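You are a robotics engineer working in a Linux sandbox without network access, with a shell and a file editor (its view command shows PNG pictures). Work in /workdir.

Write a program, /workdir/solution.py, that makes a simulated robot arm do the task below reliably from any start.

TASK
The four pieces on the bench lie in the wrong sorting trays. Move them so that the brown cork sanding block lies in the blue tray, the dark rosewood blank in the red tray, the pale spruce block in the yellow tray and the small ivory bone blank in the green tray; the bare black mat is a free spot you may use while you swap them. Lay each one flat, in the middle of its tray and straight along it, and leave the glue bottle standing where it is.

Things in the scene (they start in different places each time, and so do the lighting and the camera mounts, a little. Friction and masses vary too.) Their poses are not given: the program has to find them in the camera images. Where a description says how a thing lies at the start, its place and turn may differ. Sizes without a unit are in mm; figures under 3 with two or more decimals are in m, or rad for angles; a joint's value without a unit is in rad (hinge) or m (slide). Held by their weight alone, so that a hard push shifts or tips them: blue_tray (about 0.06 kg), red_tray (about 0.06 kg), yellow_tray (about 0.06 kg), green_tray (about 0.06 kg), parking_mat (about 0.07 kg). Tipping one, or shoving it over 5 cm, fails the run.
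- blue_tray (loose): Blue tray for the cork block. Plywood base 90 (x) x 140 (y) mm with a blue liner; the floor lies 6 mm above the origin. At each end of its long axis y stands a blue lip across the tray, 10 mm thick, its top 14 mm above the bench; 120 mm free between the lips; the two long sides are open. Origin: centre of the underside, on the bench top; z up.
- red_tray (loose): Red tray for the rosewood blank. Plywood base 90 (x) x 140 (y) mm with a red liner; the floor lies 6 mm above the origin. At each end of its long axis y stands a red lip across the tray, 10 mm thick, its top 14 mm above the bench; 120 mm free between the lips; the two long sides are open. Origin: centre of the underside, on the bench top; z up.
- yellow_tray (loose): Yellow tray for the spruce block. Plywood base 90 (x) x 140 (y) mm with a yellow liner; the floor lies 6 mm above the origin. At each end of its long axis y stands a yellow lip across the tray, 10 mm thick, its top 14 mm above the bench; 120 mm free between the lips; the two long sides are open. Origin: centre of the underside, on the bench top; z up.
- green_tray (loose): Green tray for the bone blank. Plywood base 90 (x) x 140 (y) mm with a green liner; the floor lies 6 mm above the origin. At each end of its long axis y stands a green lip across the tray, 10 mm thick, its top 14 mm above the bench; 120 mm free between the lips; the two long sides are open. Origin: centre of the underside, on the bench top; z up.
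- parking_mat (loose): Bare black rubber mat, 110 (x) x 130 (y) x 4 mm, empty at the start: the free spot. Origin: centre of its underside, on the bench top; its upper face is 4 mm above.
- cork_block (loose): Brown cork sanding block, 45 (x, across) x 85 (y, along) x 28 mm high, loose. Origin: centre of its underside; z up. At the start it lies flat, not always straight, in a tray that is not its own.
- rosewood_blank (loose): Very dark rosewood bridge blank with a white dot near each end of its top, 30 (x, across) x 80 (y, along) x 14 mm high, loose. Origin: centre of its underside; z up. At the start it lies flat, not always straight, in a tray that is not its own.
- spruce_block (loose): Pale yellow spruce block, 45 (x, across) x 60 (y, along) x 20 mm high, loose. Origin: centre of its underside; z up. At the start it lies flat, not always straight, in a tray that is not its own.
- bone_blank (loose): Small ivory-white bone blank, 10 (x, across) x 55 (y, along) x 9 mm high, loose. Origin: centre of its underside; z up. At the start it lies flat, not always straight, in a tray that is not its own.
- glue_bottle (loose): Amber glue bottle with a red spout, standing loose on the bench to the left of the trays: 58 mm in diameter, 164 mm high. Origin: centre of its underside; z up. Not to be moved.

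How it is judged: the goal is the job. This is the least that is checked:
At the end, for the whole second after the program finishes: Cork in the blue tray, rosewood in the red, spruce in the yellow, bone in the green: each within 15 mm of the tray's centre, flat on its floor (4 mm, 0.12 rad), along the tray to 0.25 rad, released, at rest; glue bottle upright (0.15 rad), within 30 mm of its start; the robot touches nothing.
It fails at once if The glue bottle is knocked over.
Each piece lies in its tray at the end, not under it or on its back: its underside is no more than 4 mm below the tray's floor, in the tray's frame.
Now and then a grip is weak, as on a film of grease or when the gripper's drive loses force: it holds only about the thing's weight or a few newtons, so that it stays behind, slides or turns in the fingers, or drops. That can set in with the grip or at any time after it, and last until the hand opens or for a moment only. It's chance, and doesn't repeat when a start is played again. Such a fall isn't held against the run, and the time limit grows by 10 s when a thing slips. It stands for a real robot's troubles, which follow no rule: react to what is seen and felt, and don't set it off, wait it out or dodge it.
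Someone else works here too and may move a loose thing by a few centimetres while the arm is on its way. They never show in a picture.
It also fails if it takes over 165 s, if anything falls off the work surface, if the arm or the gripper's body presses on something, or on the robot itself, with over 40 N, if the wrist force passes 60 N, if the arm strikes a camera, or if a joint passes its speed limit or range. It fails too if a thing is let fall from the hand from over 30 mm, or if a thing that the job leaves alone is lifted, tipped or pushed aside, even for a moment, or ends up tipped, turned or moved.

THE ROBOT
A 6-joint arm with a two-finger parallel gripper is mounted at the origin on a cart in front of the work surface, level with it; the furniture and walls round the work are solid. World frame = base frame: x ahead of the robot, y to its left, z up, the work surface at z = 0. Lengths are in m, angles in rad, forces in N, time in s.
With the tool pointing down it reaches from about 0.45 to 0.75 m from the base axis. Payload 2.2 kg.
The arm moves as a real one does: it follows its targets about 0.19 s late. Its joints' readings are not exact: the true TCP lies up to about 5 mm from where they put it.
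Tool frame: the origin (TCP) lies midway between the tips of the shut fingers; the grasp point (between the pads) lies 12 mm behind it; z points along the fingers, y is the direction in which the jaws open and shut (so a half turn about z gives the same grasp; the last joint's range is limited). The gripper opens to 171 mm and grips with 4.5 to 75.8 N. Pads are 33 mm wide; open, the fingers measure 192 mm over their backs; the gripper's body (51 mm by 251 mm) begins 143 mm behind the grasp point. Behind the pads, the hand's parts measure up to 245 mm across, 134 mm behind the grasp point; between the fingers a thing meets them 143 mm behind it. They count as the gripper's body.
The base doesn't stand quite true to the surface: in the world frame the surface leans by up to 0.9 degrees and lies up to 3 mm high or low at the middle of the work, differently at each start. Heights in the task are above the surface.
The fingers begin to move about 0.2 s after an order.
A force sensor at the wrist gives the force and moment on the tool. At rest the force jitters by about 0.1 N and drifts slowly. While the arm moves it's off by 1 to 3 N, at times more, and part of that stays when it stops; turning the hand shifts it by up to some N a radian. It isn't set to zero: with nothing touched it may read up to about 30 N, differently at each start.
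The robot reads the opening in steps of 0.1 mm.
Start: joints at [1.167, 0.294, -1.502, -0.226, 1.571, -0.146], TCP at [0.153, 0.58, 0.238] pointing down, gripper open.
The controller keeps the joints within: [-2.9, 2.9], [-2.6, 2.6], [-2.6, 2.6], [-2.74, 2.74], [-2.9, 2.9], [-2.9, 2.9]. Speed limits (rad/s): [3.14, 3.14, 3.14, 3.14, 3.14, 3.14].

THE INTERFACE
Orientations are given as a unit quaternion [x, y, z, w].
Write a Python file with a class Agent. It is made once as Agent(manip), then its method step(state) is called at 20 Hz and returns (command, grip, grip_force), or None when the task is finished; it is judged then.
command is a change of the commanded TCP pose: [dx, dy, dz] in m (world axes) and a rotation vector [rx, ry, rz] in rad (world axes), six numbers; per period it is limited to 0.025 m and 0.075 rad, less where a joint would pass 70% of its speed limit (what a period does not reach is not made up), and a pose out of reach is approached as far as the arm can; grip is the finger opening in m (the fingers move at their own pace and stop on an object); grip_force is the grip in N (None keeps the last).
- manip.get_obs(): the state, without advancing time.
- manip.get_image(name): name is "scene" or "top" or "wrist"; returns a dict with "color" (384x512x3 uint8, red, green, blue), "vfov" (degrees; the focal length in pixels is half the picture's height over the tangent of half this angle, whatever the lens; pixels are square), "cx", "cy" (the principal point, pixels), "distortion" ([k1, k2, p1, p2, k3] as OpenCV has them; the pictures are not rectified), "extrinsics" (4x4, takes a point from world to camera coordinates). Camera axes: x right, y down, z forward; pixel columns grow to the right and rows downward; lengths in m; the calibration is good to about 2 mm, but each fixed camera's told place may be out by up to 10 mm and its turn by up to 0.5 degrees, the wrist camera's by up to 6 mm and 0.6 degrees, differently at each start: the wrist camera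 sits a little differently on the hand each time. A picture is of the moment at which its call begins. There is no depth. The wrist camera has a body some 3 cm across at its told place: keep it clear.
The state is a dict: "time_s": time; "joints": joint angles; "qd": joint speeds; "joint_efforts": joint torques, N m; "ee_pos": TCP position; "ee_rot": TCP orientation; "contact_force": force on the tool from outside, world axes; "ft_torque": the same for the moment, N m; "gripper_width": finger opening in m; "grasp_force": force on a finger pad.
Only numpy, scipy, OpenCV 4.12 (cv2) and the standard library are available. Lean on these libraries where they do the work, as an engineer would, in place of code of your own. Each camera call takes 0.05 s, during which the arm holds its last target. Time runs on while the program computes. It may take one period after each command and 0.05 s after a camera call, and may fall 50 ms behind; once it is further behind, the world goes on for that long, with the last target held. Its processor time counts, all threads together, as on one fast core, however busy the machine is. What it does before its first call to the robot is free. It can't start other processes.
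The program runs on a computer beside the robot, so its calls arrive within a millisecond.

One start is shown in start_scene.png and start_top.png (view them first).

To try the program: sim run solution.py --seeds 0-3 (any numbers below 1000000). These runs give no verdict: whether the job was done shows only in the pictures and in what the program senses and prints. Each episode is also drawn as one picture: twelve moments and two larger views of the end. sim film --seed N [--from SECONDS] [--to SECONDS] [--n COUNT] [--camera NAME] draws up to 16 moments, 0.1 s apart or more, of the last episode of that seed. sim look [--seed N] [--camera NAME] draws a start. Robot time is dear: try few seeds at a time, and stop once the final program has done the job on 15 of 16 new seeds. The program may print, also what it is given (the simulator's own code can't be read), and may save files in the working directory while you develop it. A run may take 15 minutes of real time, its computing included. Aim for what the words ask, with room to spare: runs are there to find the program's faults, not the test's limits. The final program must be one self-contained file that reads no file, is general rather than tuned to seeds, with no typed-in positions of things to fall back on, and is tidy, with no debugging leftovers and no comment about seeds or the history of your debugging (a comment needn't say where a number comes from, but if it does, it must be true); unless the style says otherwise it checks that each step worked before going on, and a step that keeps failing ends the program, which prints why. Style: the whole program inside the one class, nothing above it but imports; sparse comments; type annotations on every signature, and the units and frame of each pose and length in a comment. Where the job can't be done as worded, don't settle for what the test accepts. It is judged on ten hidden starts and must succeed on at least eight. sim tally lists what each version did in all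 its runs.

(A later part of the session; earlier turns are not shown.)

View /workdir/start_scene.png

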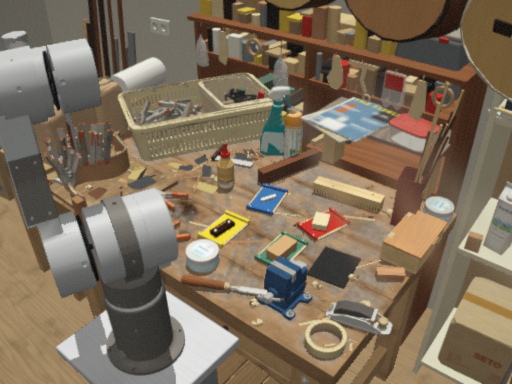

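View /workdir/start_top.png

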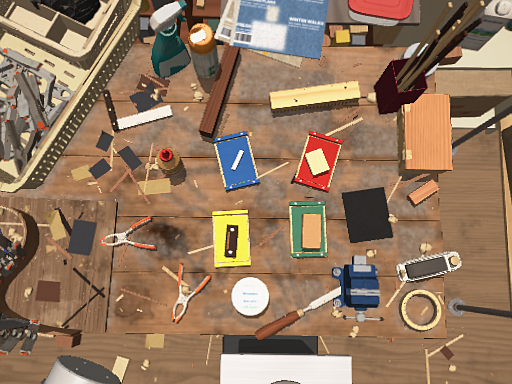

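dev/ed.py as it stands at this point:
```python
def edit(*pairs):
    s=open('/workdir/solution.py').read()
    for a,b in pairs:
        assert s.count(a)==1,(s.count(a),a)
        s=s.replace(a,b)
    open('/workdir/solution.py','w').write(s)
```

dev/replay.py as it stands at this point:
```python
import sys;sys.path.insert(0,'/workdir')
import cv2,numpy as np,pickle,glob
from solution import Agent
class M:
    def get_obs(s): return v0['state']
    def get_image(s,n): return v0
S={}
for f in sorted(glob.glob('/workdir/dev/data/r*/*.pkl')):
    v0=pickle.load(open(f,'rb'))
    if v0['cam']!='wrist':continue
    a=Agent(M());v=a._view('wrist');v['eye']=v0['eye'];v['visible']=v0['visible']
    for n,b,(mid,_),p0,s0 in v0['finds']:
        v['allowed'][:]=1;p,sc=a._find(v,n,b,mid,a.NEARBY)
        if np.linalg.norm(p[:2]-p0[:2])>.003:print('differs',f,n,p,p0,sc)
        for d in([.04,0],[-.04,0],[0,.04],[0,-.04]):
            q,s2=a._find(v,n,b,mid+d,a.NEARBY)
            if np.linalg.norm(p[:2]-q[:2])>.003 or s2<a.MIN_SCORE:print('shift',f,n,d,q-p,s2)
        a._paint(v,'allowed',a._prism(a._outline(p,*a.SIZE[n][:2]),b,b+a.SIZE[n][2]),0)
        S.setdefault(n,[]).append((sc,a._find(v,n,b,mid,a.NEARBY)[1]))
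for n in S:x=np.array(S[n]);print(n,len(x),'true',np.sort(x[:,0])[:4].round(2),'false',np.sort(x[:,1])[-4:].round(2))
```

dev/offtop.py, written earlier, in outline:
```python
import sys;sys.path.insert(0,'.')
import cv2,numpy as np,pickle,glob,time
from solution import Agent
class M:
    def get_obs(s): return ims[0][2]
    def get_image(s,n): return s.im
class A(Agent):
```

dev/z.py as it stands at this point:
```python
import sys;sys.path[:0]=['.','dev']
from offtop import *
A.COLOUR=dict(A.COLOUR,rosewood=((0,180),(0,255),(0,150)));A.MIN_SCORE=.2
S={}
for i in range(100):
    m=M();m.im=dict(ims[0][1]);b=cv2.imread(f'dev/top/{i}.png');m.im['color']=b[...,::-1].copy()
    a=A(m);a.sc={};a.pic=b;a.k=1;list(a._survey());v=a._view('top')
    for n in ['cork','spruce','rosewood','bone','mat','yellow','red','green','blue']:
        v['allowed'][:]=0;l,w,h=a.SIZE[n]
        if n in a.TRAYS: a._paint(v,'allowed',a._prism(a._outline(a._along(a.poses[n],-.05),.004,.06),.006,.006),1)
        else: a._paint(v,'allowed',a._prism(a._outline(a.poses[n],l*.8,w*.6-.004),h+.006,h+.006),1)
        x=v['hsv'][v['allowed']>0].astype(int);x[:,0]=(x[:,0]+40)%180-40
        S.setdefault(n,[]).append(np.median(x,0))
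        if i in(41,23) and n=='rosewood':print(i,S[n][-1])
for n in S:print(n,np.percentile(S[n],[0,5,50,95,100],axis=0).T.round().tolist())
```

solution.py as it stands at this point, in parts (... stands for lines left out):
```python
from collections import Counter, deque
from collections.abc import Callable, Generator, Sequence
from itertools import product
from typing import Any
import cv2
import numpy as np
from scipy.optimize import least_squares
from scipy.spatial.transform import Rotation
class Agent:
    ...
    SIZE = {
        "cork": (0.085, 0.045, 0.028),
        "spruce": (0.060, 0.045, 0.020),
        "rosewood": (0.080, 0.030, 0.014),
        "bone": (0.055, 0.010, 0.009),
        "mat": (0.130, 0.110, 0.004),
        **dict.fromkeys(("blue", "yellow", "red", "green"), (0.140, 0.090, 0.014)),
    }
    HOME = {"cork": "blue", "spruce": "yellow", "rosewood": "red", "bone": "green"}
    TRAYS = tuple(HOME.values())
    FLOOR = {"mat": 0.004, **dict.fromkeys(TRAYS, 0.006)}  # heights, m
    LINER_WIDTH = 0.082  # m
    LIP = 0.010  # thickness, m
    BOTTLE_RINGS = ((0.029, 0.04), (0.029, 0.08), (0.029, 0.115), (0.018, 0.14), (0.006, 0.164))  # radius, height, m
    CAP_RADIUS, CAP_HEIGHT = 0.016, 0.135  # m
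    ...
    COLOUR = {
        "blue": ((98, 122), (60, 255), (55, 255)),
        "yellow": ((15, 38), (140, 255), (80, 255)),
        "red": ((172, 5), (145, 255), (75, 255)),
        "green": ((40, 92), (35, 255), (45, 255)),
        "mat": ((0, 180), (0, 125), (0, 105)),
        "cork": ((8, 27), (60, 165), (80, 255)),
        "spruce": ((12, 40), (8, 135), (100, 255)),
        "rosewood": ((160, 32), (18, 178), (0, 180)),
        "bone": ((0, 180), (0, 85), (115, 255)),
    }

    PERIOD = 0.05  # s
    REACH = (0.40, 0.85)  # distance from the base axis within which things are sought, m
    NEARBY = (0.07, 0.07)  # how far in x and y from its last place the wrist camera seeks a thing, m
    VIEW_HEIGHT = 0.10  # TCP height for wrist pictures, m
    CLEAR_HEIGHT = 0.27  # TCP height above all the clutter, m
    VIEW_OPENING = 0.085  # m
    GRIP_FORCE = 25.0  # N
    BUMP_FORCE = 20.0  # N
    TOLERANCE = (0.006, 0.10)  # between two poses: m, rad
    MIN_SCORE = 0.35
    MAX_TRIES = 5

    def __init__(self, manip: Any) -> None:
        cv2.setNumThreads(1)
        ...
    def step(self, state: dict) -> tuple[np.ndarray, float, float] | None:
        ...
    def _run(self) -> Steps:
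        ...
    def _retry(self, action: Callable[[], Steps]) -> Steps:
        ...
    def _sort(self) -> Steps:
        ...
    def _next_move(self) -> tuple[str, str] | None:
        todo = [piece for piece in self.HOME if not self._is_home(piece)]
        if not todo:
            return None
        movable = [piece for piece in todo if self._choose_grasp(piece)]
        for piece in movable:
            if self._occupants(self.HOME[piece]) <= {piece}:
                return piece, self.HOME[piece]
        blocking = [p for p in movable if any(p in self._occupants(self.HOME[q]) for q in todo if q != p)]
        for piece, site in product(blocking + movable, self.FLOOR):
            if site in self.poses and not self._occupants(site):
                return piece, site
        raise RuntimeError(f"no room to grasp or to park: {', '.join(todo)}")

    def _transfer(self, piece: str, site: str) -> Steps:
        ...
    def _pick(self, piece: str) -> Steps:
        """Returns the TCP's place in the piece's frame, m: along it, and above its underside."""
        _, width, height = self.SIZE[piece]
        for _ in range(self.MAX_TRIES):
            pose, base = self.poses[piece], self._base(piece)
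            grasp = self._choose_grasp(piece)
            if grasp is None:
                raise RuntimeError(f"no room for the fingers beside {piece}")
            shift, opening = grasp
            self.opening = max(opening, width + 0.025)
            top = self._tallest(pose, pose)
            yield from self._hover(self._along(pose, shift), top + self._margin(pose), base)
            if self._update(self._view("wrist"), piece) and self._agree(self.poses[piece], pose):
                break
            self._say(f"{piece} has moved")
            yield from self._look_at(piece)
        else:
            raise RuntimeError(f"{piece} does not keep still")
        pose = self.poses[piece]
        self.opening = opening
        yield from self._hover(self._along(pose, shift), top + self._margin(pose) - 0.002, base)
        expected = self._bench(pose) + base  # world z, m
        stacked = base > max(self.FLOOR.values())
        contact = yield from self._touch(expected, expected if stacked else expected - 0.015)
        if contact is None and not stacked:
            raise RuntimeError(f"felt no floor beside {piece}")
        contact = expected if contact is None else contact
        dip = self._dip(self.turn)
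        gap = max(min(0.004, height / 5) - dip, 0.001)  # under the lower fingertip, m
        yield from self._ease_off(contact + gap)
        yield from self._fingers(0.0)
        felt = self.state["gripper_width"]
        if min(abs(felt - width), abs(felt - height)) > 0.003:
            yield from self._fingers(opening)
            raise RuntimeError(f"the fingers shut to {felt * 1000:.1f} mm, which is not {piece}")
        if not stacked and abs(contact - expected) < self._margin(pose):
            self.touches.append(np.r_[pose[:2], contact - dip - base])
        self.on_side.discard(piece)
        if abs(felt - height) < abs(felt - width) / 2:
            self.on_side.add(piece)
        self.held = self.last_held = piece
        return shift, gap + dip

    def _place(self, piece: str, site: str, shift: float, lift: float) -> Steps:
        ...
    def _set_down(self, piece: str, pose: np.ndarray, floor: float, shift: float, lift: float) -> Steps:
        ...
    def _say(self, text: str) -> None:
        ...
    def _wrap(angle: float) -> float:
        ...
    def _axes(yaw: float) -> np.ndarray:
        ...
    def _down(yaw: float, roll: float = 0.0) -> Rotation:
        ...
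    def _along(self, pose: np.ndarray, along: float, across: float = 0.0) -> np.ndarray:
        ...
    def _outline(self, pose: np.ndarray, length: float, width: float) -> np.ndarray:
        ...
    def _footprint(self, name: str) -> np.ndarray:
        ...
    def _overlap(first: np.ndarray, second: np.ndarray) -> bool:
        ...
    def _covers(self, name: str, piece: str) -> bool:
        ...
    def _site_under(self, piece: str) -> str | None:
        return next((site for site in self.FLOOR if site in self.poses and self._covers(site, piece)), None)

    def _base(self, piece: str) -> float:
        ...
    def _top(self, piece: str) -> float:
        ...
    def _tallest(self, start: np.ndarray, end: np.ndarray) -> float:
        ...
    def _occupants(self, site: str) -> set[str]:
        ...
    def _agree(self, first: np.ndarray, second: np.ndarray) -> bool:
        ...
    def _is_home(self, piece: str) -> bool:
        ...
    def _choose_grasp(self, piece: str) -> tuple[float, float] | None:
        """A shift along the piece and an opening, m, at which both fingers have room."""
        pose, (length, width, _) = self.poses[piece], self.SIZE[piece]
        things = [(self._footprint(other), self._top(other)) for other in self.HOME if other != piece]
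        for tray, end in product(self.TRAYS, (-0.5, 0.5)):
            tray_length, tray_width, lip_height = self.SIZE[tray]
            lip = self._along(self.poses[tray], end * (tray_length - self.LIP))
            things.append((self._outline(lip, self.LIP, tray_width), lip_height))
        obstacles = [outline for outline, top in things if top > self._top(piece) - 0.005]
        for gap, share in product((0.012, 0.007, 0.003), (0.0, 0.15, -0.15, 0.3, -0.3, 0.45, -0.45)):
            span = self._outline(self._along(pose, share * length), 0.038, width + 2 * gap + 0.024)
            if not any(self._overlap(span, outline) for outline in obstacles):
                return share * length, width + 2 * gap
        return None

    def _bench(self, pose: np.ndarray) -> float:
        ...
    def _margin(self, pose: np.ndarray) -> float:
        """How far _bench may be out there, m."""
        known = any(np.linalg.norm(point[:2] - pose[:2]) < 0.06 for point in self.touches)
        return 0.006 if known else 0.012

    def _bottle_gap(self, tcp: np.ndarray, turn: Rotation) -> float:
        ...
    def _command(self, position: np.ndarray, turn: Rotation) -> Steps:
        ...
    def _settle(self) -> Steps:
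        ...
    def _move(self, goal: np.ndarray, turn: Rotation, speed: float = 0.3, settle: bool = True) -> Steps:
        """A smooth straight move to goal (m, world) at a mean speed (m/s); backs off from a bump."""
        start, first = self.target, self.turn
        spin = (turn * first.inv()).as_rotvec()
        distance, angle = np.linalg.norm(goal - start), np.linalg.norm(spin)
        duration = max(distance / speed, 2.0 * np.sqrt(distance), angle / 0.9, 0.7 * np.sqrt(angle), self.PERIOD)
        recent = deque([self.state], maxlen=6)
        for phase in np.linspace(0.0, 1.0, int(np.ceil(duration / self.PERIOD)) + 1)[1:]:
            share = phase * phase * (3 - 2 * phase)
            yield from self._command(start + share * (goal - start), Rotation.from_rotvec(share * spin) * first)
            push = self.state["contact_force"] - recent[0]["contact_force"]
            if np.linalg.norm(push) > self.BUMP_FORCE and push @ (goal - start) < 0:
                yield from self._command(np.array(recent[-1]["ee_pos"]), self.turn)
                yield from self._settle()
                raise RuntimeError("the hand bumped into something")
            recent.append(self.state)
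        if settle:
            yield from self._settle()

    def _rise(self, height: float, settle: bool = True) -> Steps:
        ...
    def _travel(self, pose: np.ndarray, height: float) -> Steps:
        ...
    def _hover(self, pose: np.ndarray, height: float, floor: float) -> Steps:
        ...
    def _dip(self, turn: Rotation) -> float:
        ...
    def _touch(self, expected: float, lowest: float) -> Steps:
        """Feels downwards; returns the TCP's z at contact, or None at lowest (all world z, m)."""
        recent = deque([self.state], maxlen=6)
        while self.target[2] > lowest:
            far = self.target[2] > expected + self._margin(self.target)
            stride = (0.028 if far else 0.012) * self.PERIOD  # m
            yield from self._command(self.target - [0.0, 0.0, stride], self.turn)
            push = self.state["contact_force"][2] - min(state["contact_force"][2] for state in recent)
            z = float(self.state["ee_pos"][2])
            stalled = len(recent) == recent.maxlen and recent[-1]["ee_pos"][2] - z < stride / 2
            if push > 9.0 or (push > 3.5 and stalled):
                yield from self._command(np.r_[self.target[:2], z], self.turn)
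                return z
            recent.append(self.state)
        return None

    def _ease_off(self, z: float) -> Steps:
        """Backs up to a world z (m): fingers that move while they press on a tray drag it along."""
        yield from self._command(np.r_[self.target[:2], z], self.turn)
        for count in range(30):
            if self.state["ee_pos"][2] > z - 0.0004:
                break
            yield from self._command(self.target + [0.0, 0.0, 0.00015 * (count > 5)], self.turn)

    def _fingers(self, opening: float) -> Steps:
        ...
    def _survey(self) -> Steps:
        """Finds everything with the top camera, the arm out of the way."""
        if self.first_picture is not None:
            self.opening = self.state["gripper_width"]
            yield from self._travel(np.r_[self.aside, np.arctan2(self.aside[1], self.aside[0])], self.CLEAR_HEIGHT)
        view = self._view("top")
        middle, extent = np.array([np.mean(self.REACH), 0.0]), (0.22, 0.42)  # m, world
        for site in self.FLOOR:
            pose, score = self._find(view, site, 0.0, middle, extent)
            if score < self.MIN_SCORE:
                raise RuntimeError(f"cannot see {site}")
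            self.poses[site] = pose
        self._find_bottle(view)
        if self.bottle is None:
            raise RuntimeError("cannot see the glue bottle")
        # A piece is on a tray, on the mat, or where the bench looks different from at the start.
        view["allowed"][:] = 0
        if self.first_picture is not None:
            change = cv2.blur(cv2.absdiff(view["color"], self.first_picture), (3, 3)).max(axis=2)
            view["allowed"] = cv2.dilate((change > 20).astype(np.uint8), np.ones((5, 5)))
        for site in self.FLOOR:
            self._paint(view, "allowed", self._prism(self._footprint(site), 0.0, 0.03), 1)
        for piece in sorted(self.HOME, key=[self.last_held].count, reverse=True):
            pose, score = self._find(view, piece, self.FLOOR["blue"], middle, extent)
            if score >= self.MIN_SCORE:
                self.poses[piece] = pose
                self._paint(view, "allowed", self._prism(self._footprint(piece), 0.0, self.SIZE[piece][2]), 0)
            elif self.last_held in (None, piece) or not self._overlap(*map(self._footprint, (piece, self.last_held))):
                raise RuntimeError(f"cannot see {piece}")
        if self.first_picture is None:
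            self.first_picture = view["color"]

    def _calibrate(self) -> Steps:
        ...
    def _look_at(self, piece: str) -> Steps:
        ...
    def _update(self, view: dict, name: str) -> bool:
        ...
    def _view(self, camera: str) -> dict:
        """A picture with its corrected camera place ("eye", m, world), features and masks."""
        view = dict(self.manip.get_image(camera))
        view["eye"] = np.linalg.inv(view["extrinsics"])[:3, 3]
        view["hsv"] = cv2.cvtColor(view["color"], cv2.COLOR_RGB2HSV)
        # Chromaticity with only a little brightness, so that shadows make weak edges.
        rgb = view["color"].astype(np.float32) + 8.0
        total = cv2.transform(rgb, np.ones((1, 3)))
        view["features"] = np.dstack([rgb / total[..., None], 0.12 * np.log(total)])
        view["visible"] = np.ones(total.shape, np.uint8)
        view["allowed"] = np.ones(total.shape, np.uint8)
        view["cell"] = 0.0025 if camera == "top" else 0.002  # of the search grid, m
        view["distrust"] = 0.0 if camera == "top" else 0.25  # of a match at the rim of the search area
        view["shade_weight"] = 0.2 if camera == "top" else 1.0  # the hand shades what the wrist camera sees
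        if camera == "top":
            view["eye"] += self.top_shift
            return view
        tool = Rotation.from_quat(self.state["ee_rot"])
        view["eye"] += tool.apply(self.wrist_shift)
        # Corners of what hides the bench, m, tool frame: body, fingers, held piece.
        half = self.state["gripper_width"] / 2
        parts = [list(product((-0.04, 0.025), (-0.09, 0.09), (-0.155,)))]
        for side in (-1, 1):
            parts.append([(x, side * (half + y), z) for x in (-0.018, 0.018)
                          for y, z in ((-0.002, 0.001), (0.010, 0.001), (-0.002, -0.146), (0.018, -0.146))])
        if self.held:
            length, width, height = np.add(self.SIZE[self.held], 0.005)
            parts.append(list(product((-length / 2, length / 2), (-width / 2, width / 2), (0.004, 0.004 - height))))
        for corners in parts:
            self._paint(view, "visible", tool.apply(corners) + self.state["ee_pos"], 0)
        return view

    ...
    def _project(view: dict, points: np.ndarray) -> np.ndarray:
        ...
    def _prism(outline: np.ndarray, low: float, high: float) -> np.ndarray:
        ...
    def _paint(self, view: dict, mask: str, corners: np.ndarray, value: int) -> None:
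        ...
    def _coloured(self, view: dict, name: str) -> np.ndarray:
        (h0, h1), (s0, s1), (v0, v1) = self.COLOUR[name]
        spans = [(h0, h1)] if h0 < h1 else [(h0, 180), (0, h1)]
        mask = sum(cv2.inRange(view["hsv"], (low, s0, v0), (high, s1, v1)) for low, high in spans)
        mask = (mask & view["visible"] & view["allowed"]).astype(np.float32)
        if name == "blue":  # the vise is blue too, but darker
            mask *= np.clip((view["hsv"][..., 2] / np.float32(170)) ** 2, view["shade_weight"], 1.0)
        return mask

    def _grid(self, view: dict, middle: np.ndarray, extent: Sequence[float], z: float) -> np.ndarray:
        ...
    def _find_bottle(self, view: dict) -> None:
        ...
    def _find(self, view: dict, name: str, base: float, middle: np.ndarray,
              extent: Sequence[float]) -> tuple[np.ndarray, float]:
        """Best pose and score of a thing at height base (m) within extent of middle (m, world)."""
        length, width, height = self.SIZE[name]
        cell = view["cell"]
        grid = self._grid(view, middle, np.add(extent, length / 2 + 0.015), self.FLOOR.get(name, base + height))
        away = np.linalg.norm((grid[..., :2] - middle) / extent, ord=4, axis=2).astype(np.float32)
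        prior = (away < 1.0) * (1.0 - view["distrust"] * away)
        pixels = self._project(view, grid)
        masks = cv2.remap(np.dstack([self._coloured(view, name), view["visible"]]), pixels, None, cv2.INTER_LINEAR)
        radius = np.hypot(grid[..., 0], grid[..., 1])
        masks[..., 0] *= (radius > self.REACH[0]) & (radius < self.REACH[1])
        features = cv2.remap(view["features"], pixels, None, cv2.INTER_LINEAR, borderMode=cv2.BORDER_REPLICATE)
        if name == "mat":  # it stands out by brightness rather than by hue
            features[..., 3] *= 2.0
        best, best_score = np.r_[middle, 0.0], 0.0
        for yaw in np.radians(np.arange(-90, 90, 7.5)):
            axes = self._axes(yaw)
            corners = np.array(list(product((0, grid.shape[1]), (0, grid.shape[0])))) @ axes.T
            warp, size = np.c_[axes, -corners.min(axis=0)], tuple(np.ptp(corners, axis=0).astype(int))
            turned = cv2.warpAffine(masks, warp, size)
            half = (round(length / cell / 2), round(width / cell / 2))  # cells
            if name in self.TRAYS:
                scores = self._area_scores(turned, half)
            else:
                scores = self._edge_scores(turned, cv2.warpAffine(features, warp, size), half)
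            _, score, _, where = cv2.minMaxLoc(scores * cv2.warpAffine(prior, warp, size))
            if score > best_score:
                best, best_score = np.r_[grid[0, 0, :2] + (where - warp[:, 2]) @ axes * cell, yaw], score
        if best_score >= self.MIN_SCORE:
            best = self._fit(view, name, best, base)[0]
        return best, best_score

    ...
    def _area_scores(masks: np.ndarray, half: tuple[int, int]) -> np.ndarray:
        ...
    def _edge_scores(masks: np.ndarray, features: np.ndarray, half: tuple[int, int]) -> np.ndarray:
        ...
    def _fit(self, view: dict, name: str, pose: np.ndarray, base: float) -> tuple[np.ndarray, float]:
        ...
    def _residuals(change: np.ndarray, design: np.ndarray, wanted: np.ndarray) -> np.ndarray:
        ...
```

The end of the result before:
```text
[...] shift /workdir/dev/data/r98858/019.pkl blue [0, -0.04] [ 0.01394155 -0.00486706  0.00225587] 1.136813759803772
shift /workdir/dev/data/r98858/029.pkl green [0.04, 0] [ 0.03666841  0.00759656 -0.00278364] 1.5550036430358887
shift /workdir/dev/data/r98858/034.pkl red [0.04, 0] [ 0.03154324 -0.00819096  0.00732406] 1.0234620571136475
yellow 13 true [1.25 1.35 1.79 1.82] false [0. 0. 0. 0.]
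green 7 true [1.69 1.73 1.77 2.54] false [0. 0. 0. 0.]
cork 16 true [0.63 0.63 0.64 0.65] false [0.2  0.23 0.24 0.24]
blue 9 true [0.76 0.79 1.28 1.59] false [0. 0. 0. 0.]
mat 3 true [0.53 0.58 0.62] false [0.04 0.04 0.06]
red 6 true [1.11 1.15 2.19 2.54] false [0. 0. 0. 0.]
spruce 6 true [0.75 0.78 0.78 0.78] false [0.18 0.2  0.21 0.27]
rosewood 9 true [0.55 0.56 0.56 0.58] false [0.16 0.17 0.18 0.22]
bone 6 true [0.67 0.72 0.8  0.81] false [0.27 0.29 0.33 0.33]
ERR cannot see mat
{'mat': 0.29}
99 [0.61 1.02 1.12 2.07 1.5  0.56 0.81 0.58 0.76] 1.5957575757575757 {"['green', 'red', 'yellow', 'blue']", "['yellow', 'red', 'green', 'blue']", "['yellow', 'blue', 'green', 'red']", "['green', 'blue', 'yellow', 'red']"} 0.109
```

```bash
cd /workdir/dev; python3 - <<'E'
from ed import edit
edit(('(1.0 - view["distrust"] * away)','(1.0 - (0.0 if name in self.TRAYS else view["distrust"]) * away)'))
E
python3 replay.py; grep -B1 ERR top.txt | cut -c1-60; awk '{print $1,$4}' top.txt | sort -k2 | head -20 | tr '\n' ';'
n=$(grep -B1 ERR top.txt | head -1 | awk '{print $1+1}'); python3 -c "
import cv2;b=cv2.imread('top/$n.png')[90:300,100:430];cv2.imwrite('a.png',cv2.resize(b,None,fx=3,fy=3))"
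```

View /workdir/dev/a.png

```text
differs /workdir/dev/data/r105896/007.pkl cork [0.62339016 0.13361141 0.14535369] [ 0.7348079   0.20332327 -0.26604449] 0.7639575600624084
yellow 13 true [1.26 1.35 1.84 1.86] false [0. 0. 0. 0.]
green 7 true [1.7  1.75 1.78 2.56] false [0. 0. 0. 0.]
cork 16 true [0.63 0.63 0.64 0.65] false [0.2  0.23 0.24 0.24]
blue 9 true [0.77 0.8  1.3  1.61] false [0. 0. 0. 0.]
mat 3 true [0.53 0.58 0.62] false [0.04 0.04 0.06]
red 6 true [1.12 1.15 2.2  2.55] false [0. 0. 0. 0.]
spruce 6 true [0.75 0.78 0.78 0.78] false [0.18 0.2  0.21 0.27]
rosewood 9 true [0.55 0.56 0.56 0.58] false [0.16 0.17 0.18 0.22]
bone 6 true [0.67 0.72 0.8  0.81] false [0.27 0.29 0.33 0.33]
67 1.47 [0.81, 2.86, 2.57, 2.19, 1.81, 0.81, 0.87, 0.65, 0.8
ERR cannot see mat
{'mat': ;cork -172.038;cork -172.563;green -177.556;green -177.563;blue -43.695;blue -44.047;yellow -46.794];spruce -50.174;11 1.02,;65 1.1,;60 1.63,;28 1.64,;25 1.65,;58 1.76,;77 1.86,;86 1.91,;74 1.93,;97 1.98,;bone 106.732];
```

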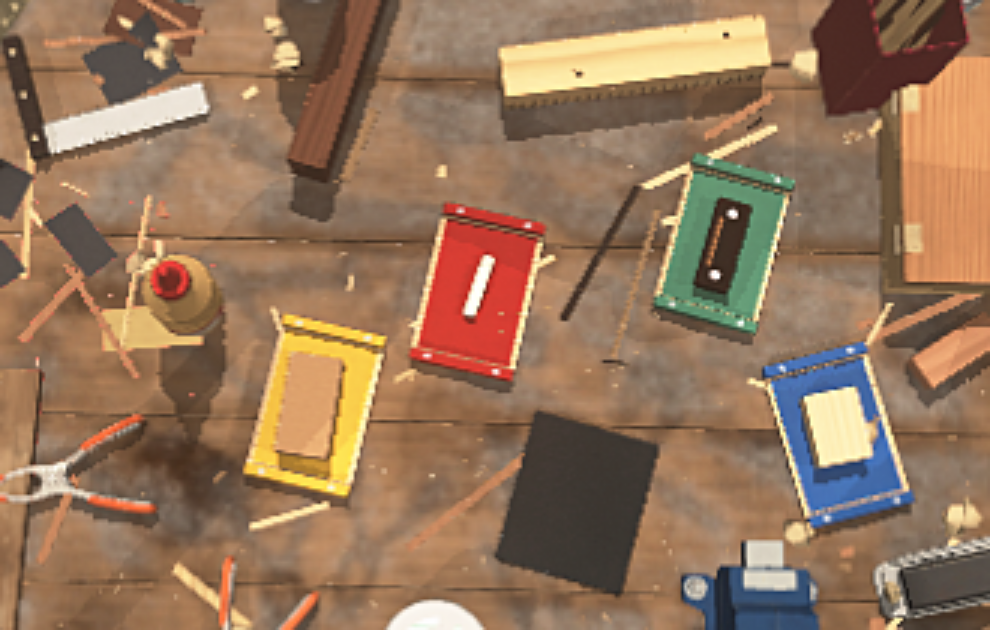

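```bash
cd /workdir/dev; python3 - <<'E'
from ed import edit
edit(('''        radius = np.hypot(grid[..., 0], grid[..., 1])
        masks[..., 0] *= (radius > self.REACH[0]) & (radius < self.REACH[1])
''',''),
('''        prior = (away < 1.0) * (1.0''','''        radius = np.hypot(grid[..., 0], grid[..., 1])
        sought = (away < 1.0) & (radius > self.REACH[0]) & (radius < self.REACH[1])
        prior = sought * (1.0'''),
('REACH = (0.40, 0.85)','REACH = (0.41, 0.81)'),('(0.22, 0.42)  # m','(0.23, 0.45)  # m'),
('''        if name == "blue":  # the vise is blue too, but darker
            mask *= np.clip((view["hsv"][..., 2] / np.float32(170)) ** 2, view["shade_weight"], 1.0)
''','''        if name == "blue":  # the vise is blue too, but darker
            mask *= np.clip((view["hsv"][..., 2] / np.float32(170)) ** 2, view["shade_weight"], 1.0)
'''),('= 0.2 if camera == "top" else 1.0','= 0.4 if camera == "top" else 1.0'))
E
cat > z.py <<'E'
import sys;sys.path[:0]=['.','dev']
from offtop import *
R=[]
for i in range(0,100):
    m=M();m.im=dict(ims[0][1]);b=cv2.imread(f'dev/top/{i}.png');m.im['color']=b[...,::-1].copy()
    a=Agent(m);v=a._view('top');arg=('blue',0,np.array([.61,0]),(.23,.45));p,s=a._find(v,*arg)
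    a._paint(v,'allowed',a._prism(a._outline(p,.15,.1),0,.02),0);f=a._find(v,*arg)[1]
    m.im['color'][v['allowed']==0]=(m.im['color'][v['allowed']==0]*.55);q,s2=a._find(a._view('top'),*arg)
    R.append((s,f,s2,np.linalg.norm(q[:2]-p[:2])>.01))
R=np.array(R);print(np.percentile(R,[0,10,50,90,100],axis=0),R[:,3].sum())
E
cd ..; python3 dev/z.py
```

```text
[[1.646 0.    0.542 0.   ]
 [2.044 0.    0.635 0.   ]
 [2.275 0.    0.909 0.   ]
 [3.097 0.031 1.093 0.   ]
 [3.192 0.109 1.498 0.   ]] 0.0
```

```bash
cd /workdir; python3 dev/offtop.py > dev/top.txt; grep -A1 ERR dev/top.txt; sed -i 's/>.0015 or/>.004 or/; s/<.55:/<.5:/' dev/tail.py; cat solution.py dev/tail.py > dev/dbg.py; sim run dev/dbg.py --seeds 3,68,100,101 > dev/o.txt; grep -v "touch held\|  fingers" dev/o.txt; grep "roll -\?0.[1-9]\|roll -\?0.0[1-9]" dev/o.txt
```

```text
ERR cannot see mat
{'mat': 0.24}
seed 3: ran (94.72 s, 3.42 s of it while the program computed)
  peaks (forces smoothed over 0.04 s; joint_speed as a share of its limit): {'wrist_N': 27.25, 'joint_speed': 0.4}
  printed:
    dev/data/r105896
    [  8.8 s] cal [ 2.   1.2 -1.4] top [3.4 7.1 0. ]
    [ 16.9 s]       upd mat [-1.5  1.2] sc 0.50
    [ 22.2 s] cork on mat: 1.2 mm and 0.00 rad off
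    [ 35.0 s] bone on green: 0.2 mm and 0.01 rad off
    [ 47.9 s] cork on blue: 2.8 mm and 0.00 rad off
    [ 62.7 s] spruce on mat: 0.4 mm and 0.01 rad off
    [ 75.2 s] rosewood on red: 1.2 mm and 0.00 rad off
    [ 88.1 s] spruce on yellow: 1.5 mm and 0.00 rad off
    [ 91.8 s] done: every piece lies in its own tray
seed 68: ran (105.63 s, 4.98 s of it while the program computed)
  peaks (forces smoothed over 0.04 s; joint_speed as a share of its limit): {'wrist_N': 45.84, 'joint_speed': 0.51}
  printed:
    dev/data/r83293
    [  9.1 s] cal [0.6 0.1 3.8] top [-14.   -7.2   0. ]
    [ 21.9 s] cork on mat: 1.8 mm and 0.01 rad off
    [ 35.9 s] spruce on yellow: 0.8 mm and 0.00 rad off
    [ 48.9 s] cork on blue: 0.4 mm and 0.00 rad off
    [ 61.0 s]       upd rosewood [ 1.1 -0. ] sc 0.46
    [ 61.0 s] rosewood on mat: 1.1 mm and 0.01 rad off
    [ 73.2 s] bone on green: 0.5 mm and 0.00 rad off
    [ 75.0 s]       upd rosewood [-0.2  0. ] sc 0.47
    [ 76.4 s]       upd rosewood [-0.   0.4] sc 0.48
    [ 79.5 s] rosewood slipped out of the fingers; looking again
    [ 88.6 s]       upd rosewood [0.3 0.9] sc 0.47
    [ 89.9 s]       upd rosewood [-0.   0.5] sc 0.48
    [ 98.9 s] rosewood on red: 0.5 mm and 0.01 rad off
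    [102.6 s] done: every piece lies in its own tray
seed 100: ran (80.71 s, 3.26 s of it while the program computed)
  peaks (forces smoothed over 0.04 s; joint_speed as a share of its limit): {'wrist_N': 40.78, 'joint_speed': 0.42}
  printed:
    dev/data/r63552
    [  9.3 s] cal [ 5.1  0.5 -0.2] top [ 7.5 13.   0. ]
    [ 10.8 s]       upd cork [-2.7  1.2] sc 0.46
    [ 21.8 s] cork on mat: 0.6 mm and 0.00 rad off
    [ 34.2 s] spruce on yellow: 0.6 mm and 0.01 rad off
    [ 46.7 s] rosewood on red: 0.4 mm and 0.01 rad off
    [ 59.7 s] bone on green: 1.3 mm and 0.01 rad off
    [ 73.6 s] cork on blue: 1.7 mm and 0.00 rad off
    [ 77.8 s] done: every piece lies in its own tray
seed 101: ran (92.66 s, 3.46 s of it while the program computed)
  peaks (forces smoothed over 0.04 s; joint_speed as a share of its limit): {'wrist_N': 19.11, 'joint_speed': 0.49}
  printed:
    dev/data/r78164
    [  8.9 s] cal [ 5.  -0.4 -1.6] top [2.7 0.6 0. ]
    [ 21.7 s] cork on mat: 0.1 mm and 0.01 rad off
    [ 33.8 s] bone on green: 1.3 mm and 0.01 rad off
    [ 46.5 s] cork on blue: 0.4 mm and 0.00 rad off
    [ 59.3 s] spruce on mat: 0.9 mm and 0.00 rad off
    [ 72.7 s] rosewood on red: 1.0 mm and 0.01 rad off
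    [ 85.2 s] spruce on yellow: 2.1 mm and 0.00 rad off
    [ 89.7 s] done: every piece lies in its own tray
seed 3 drawn, picture: /workdir/pics/film_13_3.png
seed 68 drawn, picture: /workdir/pics/film_13_68.png
seed 100 drawn, picture: /workdir/pics/film_13_100.png
seed 101 drawn, picture: /workdir/pics/film_13_101.png
4 run
    [ 19.3 s]    touch held=cork from 23.7 got 3.1 roll -0.14 w 44.8
    [ 39.9 s]    touch held=None from 43.0 got 5.7 roll -0.14 w 69.1
    [ 59.8 s]    touch held=spruce from 18.1 got 2.9 roll -0.14 w 44.9
    [ 80.4 s]    touch held=None from 28.9 got 5.4 roll -0.14 w 69.1
```

```bash
cd /workdir; grep -B1 -E "peak \((2[0-9]|[3-9][0-9])\.|^seed.*ran" dev/o.txt; grep -B1 ERR dev/top.txt | cut -c1-40; cat > dev/z.py <<'E'
import sys;sys.path[:0]=['.','dev']
from offtop import *
m=M();m.im=dict(ims[0][1]);m.im['color']=cv2.imread('dev/top/68.png')[...,::-1].copy()
a=Agent(m);a.REACH=(.3,.9);print(a._find(a._view('top'),'mat',0,np.array([.6,0]),(.3,.45)))
for f in glob.glob('dev/data/r*/001.pkl'):
    v=pickle.load(open(f,'rb'));print(f,v['eye'],np.array([np.hypot(*x[3][:2]) for x in v['finds'][:5]]))
E
python3 dev/z.py
```

```text
seed 3: ran (94.72 s, 3.42 s of it while the program computed)
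--
    [ 39.9 s]    touch held=None from 43.0 got 5.7 roll -0.14 w 69.1
    [ 41.0 s]       fingers cork w 46.1 tcp-pose [-0.2 -0.1] peak (26.6, 39.91)
--
    [ 80.4 s]    touch held=None from 28.9 got 5.4 roll -0.14 w 69.1
    [ 81.6 s]       fingers spruce w 45.7 tcp-pose [-0.3 -0.2] peak (28.7, 80.41)
--
    [ 91.8 s] done: every piece lies in its own tray
seed 68: ran (105.63 s, 4.98 s of it while the program computed)
--
    [ 19.3 s]    touch held=cork from 20.1 got -0.5 roll 0.00 w 44.8
    [ 20.5 s]       fingers cork w 64.8 tcp-pose [-0.1 -0.6] peak (44.2, 19.31)
--
    [ 41.5 s]    touch held=None from 37.4 got -1.4 roll 0.00 w 68.9
    [ 42.6 s]       fingers cork w 44.8 tcp-pose [-0.6  0. ] peak (38.6, 41.51)
--
    [ 58.4 s]    touch held=rosewood from 13.9 got 3.6 roll 0.00 w 29.7
    [ 59.6 s]       fingers rosewood w 49.8 tcp-pose [-0.7  0.1] peak (49.7, 58.41)
--
    [ 78.0 s]    touch held=None from 17.3 got -0.1 roll -0.00 w 53.9
    [ 79.1 s]       fingers rosewood w 29.9 tcp-pose [-0.7  0.1] peak (44.0, 78.06)
--
    [ 91.5 s]    touch held=None from 17.3 got -0.1 roll -0.00 w 53.9
    [ 92.6 s]       fingers rosewood w 29.9 tcp-pose [-0.8  0.1] peak (47.2, 91.57)
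--
    [102.6 s] done: every piece lies in its own tray
seed 100: ran (80.71 s, 3.26 s of it while the program computed)
--
    [ 19.2 s]    touch held=cork from 20.1 got 0.4 roll 0.00 w 44.8
    [ 20.4 s]       fingers cork w 64.8 tcp-pose [-0.5  0.5] peak (26.9, 19.28)
--
    [ 65.1 s]    touch held=None from 37.4 got 0.2 roll 0.00 w 69.1
    [ 66.2 s]       fingers cork w 44.8 tcp-pose [-0.4 -0.2] peak (43.0, 65.08)
--
    [ 77.8 s] done: every piece lies in its own tray
seed 101: ran (92.66 s, 3.46 s of it while the program computed)
--
    [ 19.1 s]    touch held=cork from 20.5 got 4.1 roll -0.00 w 44.8
    [ 20.4 s]       fingers cork w 64.8 tcp-pose [0.2 0.2] peak (20.9, 19.11)
67 1.79 [0.81, 2.88, 2.62, 2.21, 1.81, 0
ERR cannot see mat
(array([ 0.402, -0.006, -0.291]), 0.7586642503738403)
dev/data/r105896/001.pkl [0.341 0.093 1.354] [0.65  0.67  0.444 0.505 0.631]
dev/data/r78164/001.pkl [0.318 0.125 1.358] [0.65  0.696 0.542 0.546 0.465]
dev/data/r63552/001.pkl [0.339 0.107 1.35 ] [0.519 0.516 0.498 0.667 0.683]
dev/data/r98858/001.pkl [0.326 0.11  1.327] [0.525 0.424 0.658 0.503 0.662]
dev/data/r83293/001.pkl [0.352 0.096 1.362] [0.437 0.553 0.55  0.618 0.678]
dev/data/r79116/001.pkl [0.323 0.102 1.354] [0.668 0.484 0.53  0.656 0.551]
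```

```bash
cd /workdir/dev; python3 - <<'E'
from ed import edit
edit(('REACH = (0.41, 0.81)','REACH = (0.385, 0.80)'),
('''            far = self.target[2] > expected + self._margin(self.target)
            stride = (0.028 if far else 0.012) * self.PERIOD  # m
''','''            stride = (approach if self.target[2] > creep_from else self.TOUCH_SPEED) * self.PERIOD  # m
'''),
('''        while self.target[2] > lowest:
''','''        creep_from = expected + self._dip(self.turn) + self._margin(self.target) - 0.0035
        approach = 0.010 if self.held else 0.025  # m/s; a held piece may have slid down
        while self.target[2] > lowest:
'''),
('''        return 0.006 if known else 0.012''','''        return 0.006 if known else 0.011 if self.touches else 0.014'''),
('"""How far _bench may be out there, m."""','"""Clearance, m, that allows for how far _bench may be out there."""'),
('push > 9.0 or (push > 3.5 and stalled)','push > 6.0 or (push > 3.0 and stalled)'),
('''                yield from self._command(np.r_[self.target[:2], z], self.turn)
                return z''','''                yield from self._command(np.r_[self.target[:2], z + 0.003], self.turn)
                return z'''),
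('''    GRIP_FORCE = 25.0  # N
''','''    TOUCH_SPEED = 0.006  # m/s
    GRIP_FORCE = 20.0  # N
'''),
('''        recent = deque([self.state], maxlen=6)
        creep''','''        recent = deque([self.state], maxlen=10)
        creep'''),
('len(recent) == recent.maxlen and','len(recent) > 5 and'),
)
E
cat > z.py <<'E'
import sys;sys.path[:0]=['.','dev']
from offtop import *
for f in glob.glob('dev/data/r*/001.pkl'):
    m=M();m.im=pickle.load(open(f,'rb'))
    a=Agent(m);v=a._view('top');arg=('blue',0,np.array([np.mean(a.REACH),0]),(.23,.45));p,s=a._find(v,*arg)
    a._paint(v,'allowed',a._prism(a._outline(p,.15,.1),0,.02),0);print(round(s,2),a._find(v,*arg))
E
cd ..; python3 dev/z.py
cat > dev/inject.py <<'E'

Logged=Agent
class Agent(Logged):
    dropped=();t0=None
    def step(s,st):
        r=super().step(st)
        if r and s.held and s.held not in s.dropped and len(s.dropped)<2 and np.linalg.norm(st['ee_pos'][:2]-s.poses[s.held][:2])>.012:
            s.dropped+=(s.held,);s.t0=st['time_s'];s.w=st['gripper_width'];s._say('INJECT drop '+s.held)
        if r and s.t0 and st['time_s']<s.t0+.2: r=(r[0],s.w+.004,r[2])
        return r
E
cat solution.py dev/tail.py > dev/dbg.py; cat dev/dbg.py dev/inject.py > dev/inj.py
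sim run dev/dbg.py --seeds 68 > dev/o.txt;  grep -v "touch held\|  fingers" dev/o.txt; grep -B1 -E "peak \((2[0-9]|[3-9][0-9])\." dev/o.txt;  sim run dev/inj.py --seeds 100,19 | tee dev/o2.txt
```

```text
3.16 (array([ 0.365, -0.175,  1.309]), 0.005646988283842802)
3.07 (array([ 0.364, -0.163,  1.44 ]), 0.008169412612915039)
2.99 (array([0.593, 0.   , 0.   ]), 0.0)
1.98 (array([ 0.366, -0.175,  0.131]), 0.08338369429111481)
1.83 (array([ 0.365, -0.173,  0.   ]), 0.16058918833732605)
2.48 (array([ 0.38 , -0.168,  0.   ]), 0.06774036586284637)
seed 68: ran (99.23 s, 3.23 s of it while the program computed)
  peaks (forces smoothed over 0.04 s; joint_speed as a share of its limit): {'wrist_N': 24.06, 'joint_speed': 0.41}
  printed:
    dev/data/r83293
    [  8.9 s] cal [0.7 0.1 3.7] top [-13.9  -7.2   0. ]
    [ 23.7 s] cork on mat: 2.1 mm and 0.00 rad off
    [ 38.6 s] spruce on yellow: 0.9 mm and 0.01 rad off
    [ 52.9 s] cork on blue: 0.4 mm and 0.00 rad off
    [ 66.5 s]       upd rosewood [ 0.9 -0. ] sc 0.48
    [ 66.5 s] rosewood on mat: 0.9 mm and 0.00 rad off
    [ 79.6 s] bone on green: 0.6 mm and 0.00 rad off
    [ 81.3 s]       upd rosewood [-0.  -0.1] sc 0.48
    [ 82.7 s]       upd rosewood [-0.   0.5] sc 0.49
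    [ 92.6 s] rosewood on red: 0.5 mm and 0.01 rad off
    [ 96.4 s] done: every piece lies in its own tray
seed 68 drawn, picture: /workdir/pics/film_14_68.png
1 run
    [ 21.1 s]    touch held=cork from 19.2 got -0.5 roll 0.00 w 44.8
    [ 22.3 s]       fingers cork w 64.8 tcp-pose [-0.1 -0.7] peak (28.0, 21.12)
--
    [ 44.7 s]    touch held=None from 36.3 got -1.5 roll 0.00 w 68.9
    [ 45.8 s]       fingers cork w 44.8 tcp-pose [-0.7 -0. ] peak (23.4, 44.67)
--
    [ 63.8 s]    touch held=rosewood from 13.9 got 0.4 roll -0.00 w 29.9
    [ 65.0 s]       fingers rosewood w 49.9 tcp-pose [-0.7  0.1] peak (26.5, 63.83)
--
    [ 84.5 s]    touch held=None from 17.3 got 0.0 roll 0.00 w 53.9
    [ 85.6 s]       fingers rosewood w 29.9 tcp-pose [-0.7  0. ] peak (20.1, 84.53)
seed 100: ran (29.32 s, 6.12 s of it while the program computed)
  peaks (forces smoothed over 0.04 s; joint_speed as a share of its limit): {'wrist_N': 7.77, 'joint_speed': 0.4}
  printed:
    dev/data/r63552
    [  9.3 s] cal [ 5.2  0.5 -0.3] top [ 7.6 13.   0. ]
    [ 10.8 s]       upd cork [-2.7  1.1] sc 0.45
    [ 15.3 s]    touch held=None from 39.1 got 2.5 roll -0.00 w 68.9
    [ 16.2 s]       fingers cork w 44.8 tcp-pose [-0.7 -0.1] peak (8.1, 15.26)
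    [ 16.9 s] INJECT drop cork
    [ 17.5 s] cork slipped out of the fingers; looking again
    [ 20.9 s] cannot see cork; trying again
    [ 22.5 s] cannot see cork; trying again
    [ 24.0 s] cannot see cork; trying again
    [ 25.5 s] cannot see cork; trying again
    [ 27.1 s] giving up: cannot see cork
seed 19: ran (113.98 s, 12.88 s of it while the program computed)
  peaks (forces smoothed over 0.04 s; joint_speed as a share of its limit): {'wrist_N': 4.59, 'joint_speed': 0.46}
  printed:
    dev/data/r116155
    [  9.1 s] cal [ 1.8  3.7 -1.1] top [ -3.2 -13.9   0. ]
    [ 15.3 s]    touch held=None from 39.2 got 0.4 roll -0.00 w 68.9
    [ 16.4 s]       fingers cork w 44.9 tcp-pose [-0.7  0.2] peak (4.8, 15.28)
    [ 17.1 s] INJECT drop cork
    [ 17.8 s] cork slipped out of the fingers; looking again
    [ 29.1 s]    touch held=None from 19.9 got 7.1 roll -0.12 w 34.1
    [ 30.2 s]       fingers bone w 9.7 tcp-pose [-0.7 -0.3] peak (4.3, 29.1)
    [ 31.1 s] INJECT drop bone
    [ 31.6 s] bone slipped out of the fingers; looking again
    [ 44.4 s]    touch held=None from 22.5 got 0.7 roll -0.00 w 53.9
    [ 45.6 s]       fingers rosewood w 29.9 tcp-pose [-0.6  0.1] peak (3.4, 44.39)
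    [ 50.0 s]    touch held=rosewood from 16.8 got 1.8 roll -0.12 w 29.9
    [ 51.3 s]       fingers rosewood w 49.9 tcp-pose [-0.7  0.7] peak (3.4, 50.04)
    [ 52.9 s] rosewood on red: 0.7 mm and 0.01 rad off
    [ 58.5 s]    touch held=None from 28.0 got 0.4 roll 0.00 w 68.9
    [ 59.7 s]       fingers spruce w 45.0 tcp-pose [-0.7 -0.1] peak (5.2, 58.54)
    [ 63.9 s]    touch held=spruce from 14.3 got 0.8 roll 0.00 w 45.0
    [ 65.2 s]       fingers spruce w 65.1 tcp-pose [-0.2  0.7] peak (4.3, 63.94)
    [ 66.6 s] spruce on yellow: 1.1 mm and 0.00 rad off
    [ 68.4 s]       upd cork [0. 0.] sc 0.34
    [ 68.4 s] cork is not where it was expected; looking again
    [ 78.0 s]       upd cork [0. 0.] sc 0.34
    [ 78.0 s] cork is not where it was expected; looking again
    [ 87.6 s]       upd cork [0. 0.] sc 0.34
    [ 87.6 s] cork is not where it was expected; looking again
    [ 97.4 s]       upd cork [0. 0.] sc 0.34
    [ 97.4 s] cork is not where it was expected; looking again
    [107.1 s]       upd cork [0. 0.] sc 0.34
    [107.1 s] cork is not where it was expected; looking again
    [111.1 s] giving up: cork to blue failed 5 times
seed 19 drawn, picture: /workdir/pics/film_16_19.png
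seed 100 drawn, picture: /workdir/pics/film_16_100.png
2 run
```

```bash
cd /workdir; cp -r dev/data/r63552 dev/data/d100; cp -r dev/data/r116155 dev/data/d19; cat > dev/z.py <<'E'
import cv2,numpy as np,pickle,glob
L=lambda d:[pickle.load(open(f,'rb')) for f in sorted(glob.glob(f'dev/data/{d}/*'))]
A,B=L('d100'),L('d19')
w=[v for v in B if v['cam']=='wrist'][-1]
for v in(A[-1],B[-1],w):print([(f[0],f[3].round(3),round(f[4],2)) for f in v['finds'][-4:]])
c=lambda v:cv2.resize(v['color'][110:302,150:406],None,fx=3,fy=3)
cv2.imwrite('dev/a.png',np.vstack([np.hstack([c(A[-1]),c(B[-1])]),np.hstack([c(A[0]),cv2.resize(w['color'],None,fx=1.5,fy=1.5)])])[...,::-1])
E
python3 dev/z.py
```

View /workdir/dev/a.png

```text
[('yellow', array([ 0.505,  0.037, -0.158]), 3.33), ('red', array([ 0.666, -0.091,  0.289]), 2.19), ('green', array([0.683, 0.119, 0.019]), 2.47), ('cork', array([ 0.498,  0.119, -0.262]), 0.35)]
[('spruce', array([ 0.698,  0.119, -0.022]), 0.8), ('cork', array([ 0.502, -0.098,  0.105]), 0.54), ('rosewood', array([0.578, 0.259, 0.004]), 0.75), ('bone', array([0.577, 0.163, 0.071]), 0.76)]
[('cork', array([ 0.5  , -0.097,  0.   ]), 0.34)]
```

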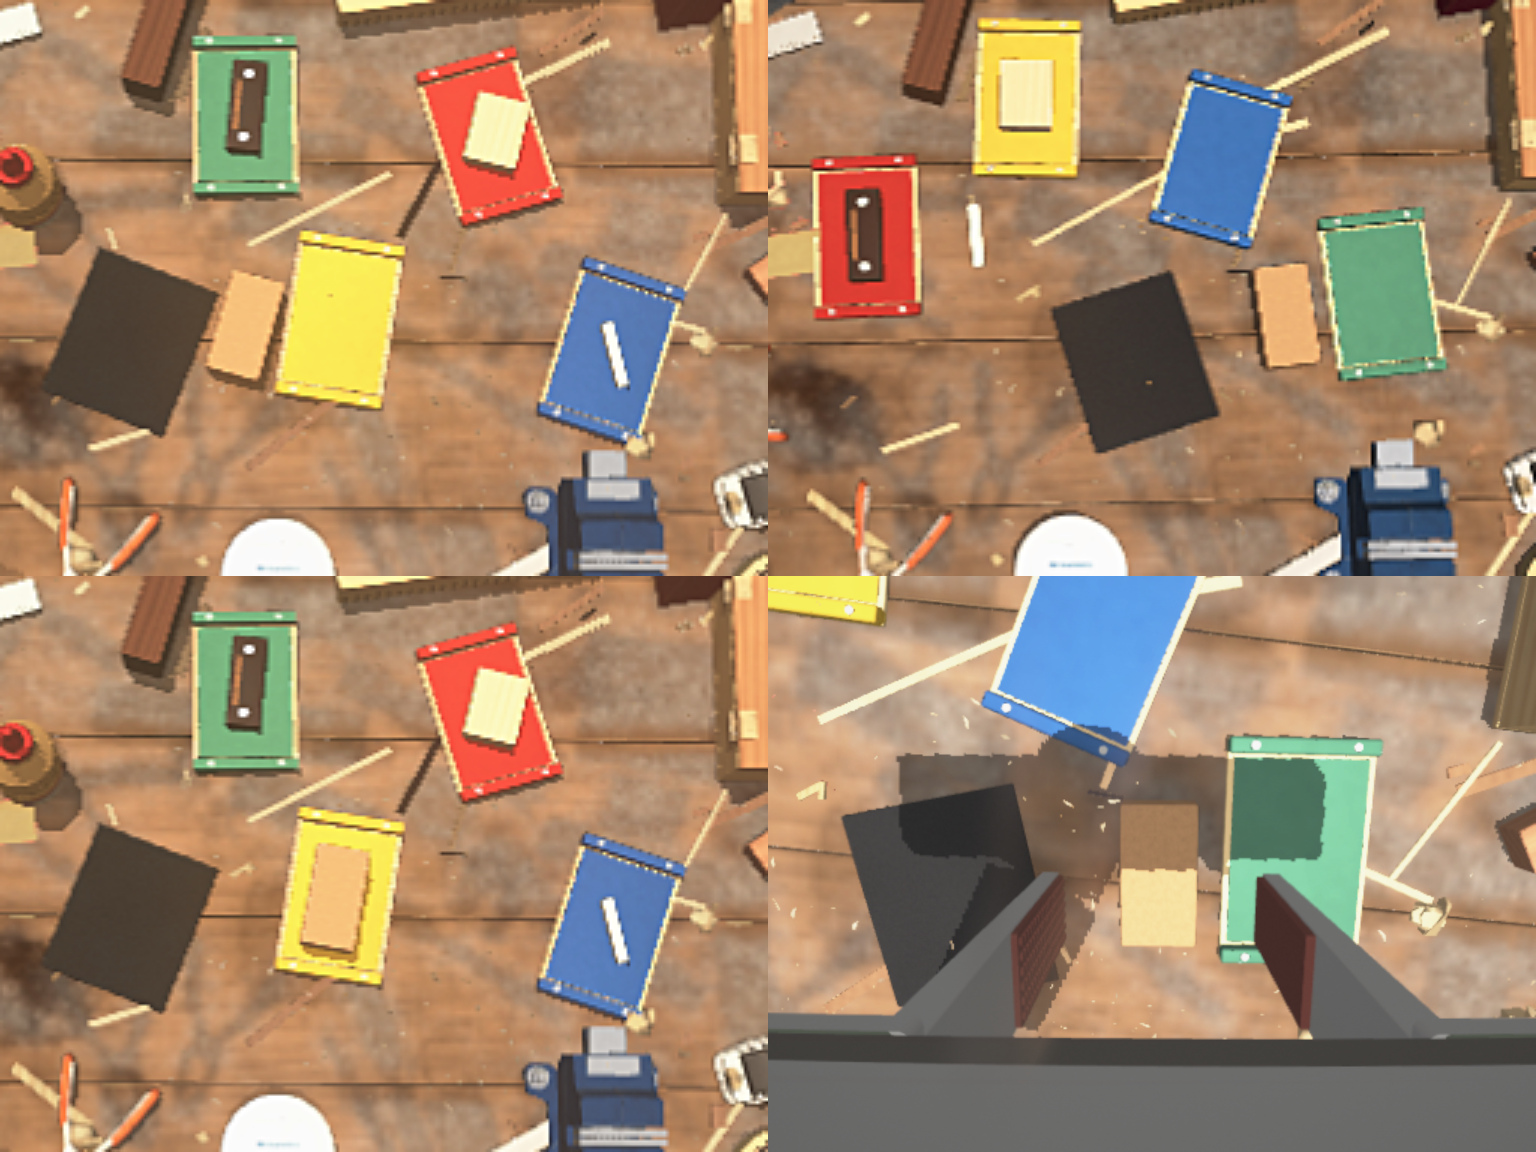

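```bash
cd /workdir/dev; python3 - <<'E'
from ed import edit
edit(('''        if name == "mat":  # it stands out by brightness rather than by hue
            features[..., 3] *= 2.0
''','''        if name != "bone":  # on wood, the others stand out by brightness rather than by hue
            features[..., 3] *= 2.0
'''),
('''        obstacles = [outline for outline, top in things if top > self._top(piece) - 0.005]
        for gap, share in product((0.012, 0.007, 0.003), (0.0, 0.15, -0.15, 0.3, -0.3, 0.45, -0.45)):
            span = self._outline(self._along(pose, share * length), 0.038, width + 2 * gap + 0.024)
            if not any(self._overlap(span, outline) for outline in obstacles):
''','''        things += [(self._footprint(site), floor) for site, floor in self.FLOOR.items()]
        depths, gaps = (0.006, 0.002), (0.012, 0.007, 0.003)  # of the grip; beside each finger, m
        piece_top = self._top(piece)
        for depth, gap, share in product(depths, gaps, (0.0, 0.15, -0.15, 0.3, -0.3, 0.45, -0.45)):
            span = self._outline(self._along(pose, share * length), 0.038, width + 2 * gap + 0.024)
            if not any(top > piece_top - depth and self._overlap(span, outline) for outline, top in things):
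'''),
('''        dip = self._dip(self.turn)
        gap = max(min(0.004, height / 5) - dip, 0.001)  # under the lower fingertip, m
''','''        # The TCP's height over the underside at contact, m; off the sites a finger may have met a tray's edge.
        on_site = base > 0 and not stacked and abs(contact - expected) < self._margin(pose)
        stop = self._dip(self.turn) if on_site else max(contact - expected, 0.0)
        gap = max(min(0.004, height / 5) - stop, 0.001)  # under the lower fingertip, m
'''),
('''        if not stacked and abs(contact - expected) < self._margin(pose):
            self.touches.append(np.r_[pose[:2], contact - dip - base])''','''        if on_site:
            self.touches.append(np.r_[pose[:2], contact - stop - base])'''),
('return shift, gap + dip','return shift, stop + gap'),
('if site in self.poses and not self._occupants(site)','if not self._occupants(site)'),
('if site in self.poses and self._covers','if self._covers'),
)
E
python3 replay.py > rp.txt & cd ..; python3 dev/offtop.py > dev/top.txt; wait; cat dev/rp.txt; grep -A1 ERR dev/top.txt; python3 -c "
import re,numpy as np
L=[l for l in open('dev/top.txt') if l[0].isdigit()]
x=np.array([eval(re.findall(r'\[.*?\]',l)[0]) for l in L]);print(len(x),x.min(0),set(re.findall(r'\[.*?\]',l)[1] for l in L),min(float(l.split()[-1]) for l in L))"
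```

```text
yellow 26 true [1.16 1.18 1.22 1.26] false [0. 0. 0. 0.]
green 19 true [1.7  1.7  1.71 1.72] false [0. 0. 0. 0.]
cork 41 true [0.49 0.5  0.5  0.5 ] false [0.28 0.28 0.3  0.32]
mat 9 true [0.5  0.53 0.54 0.56] false [0.08 0.09 0.09 0.17]
blue 22 true [0.77 0.79 0.8  0.83] false [0. 0. 0. 0.]
bone 17 true [0.67 0.69 0.7  0.72] false [0.32 0.33 0.33 0.33]
red 24 true [1.08 1.09 1.12 1.13] false [0. 0. 0. 0.]
spruce 24 true [0.73 0.75 0.76 0.76] false [0.29 0.29 0.29 0.32]
rosewood 24 true [0.5  0.51 0.52 0.57] false [0.34 0.36 0.39 0.41]
100 [0.68 1.65 1.74 2.11 1.54 0.63 0.83 0.64 0.76] {"['green', 'red', 'yellow', 'blue']", "['yellow', 'blue', 'green', 'red']", "['yellow', 'red', 'green', 'blue']", "['green', 'blue', 'yellow', 'red']"} 0.109
```

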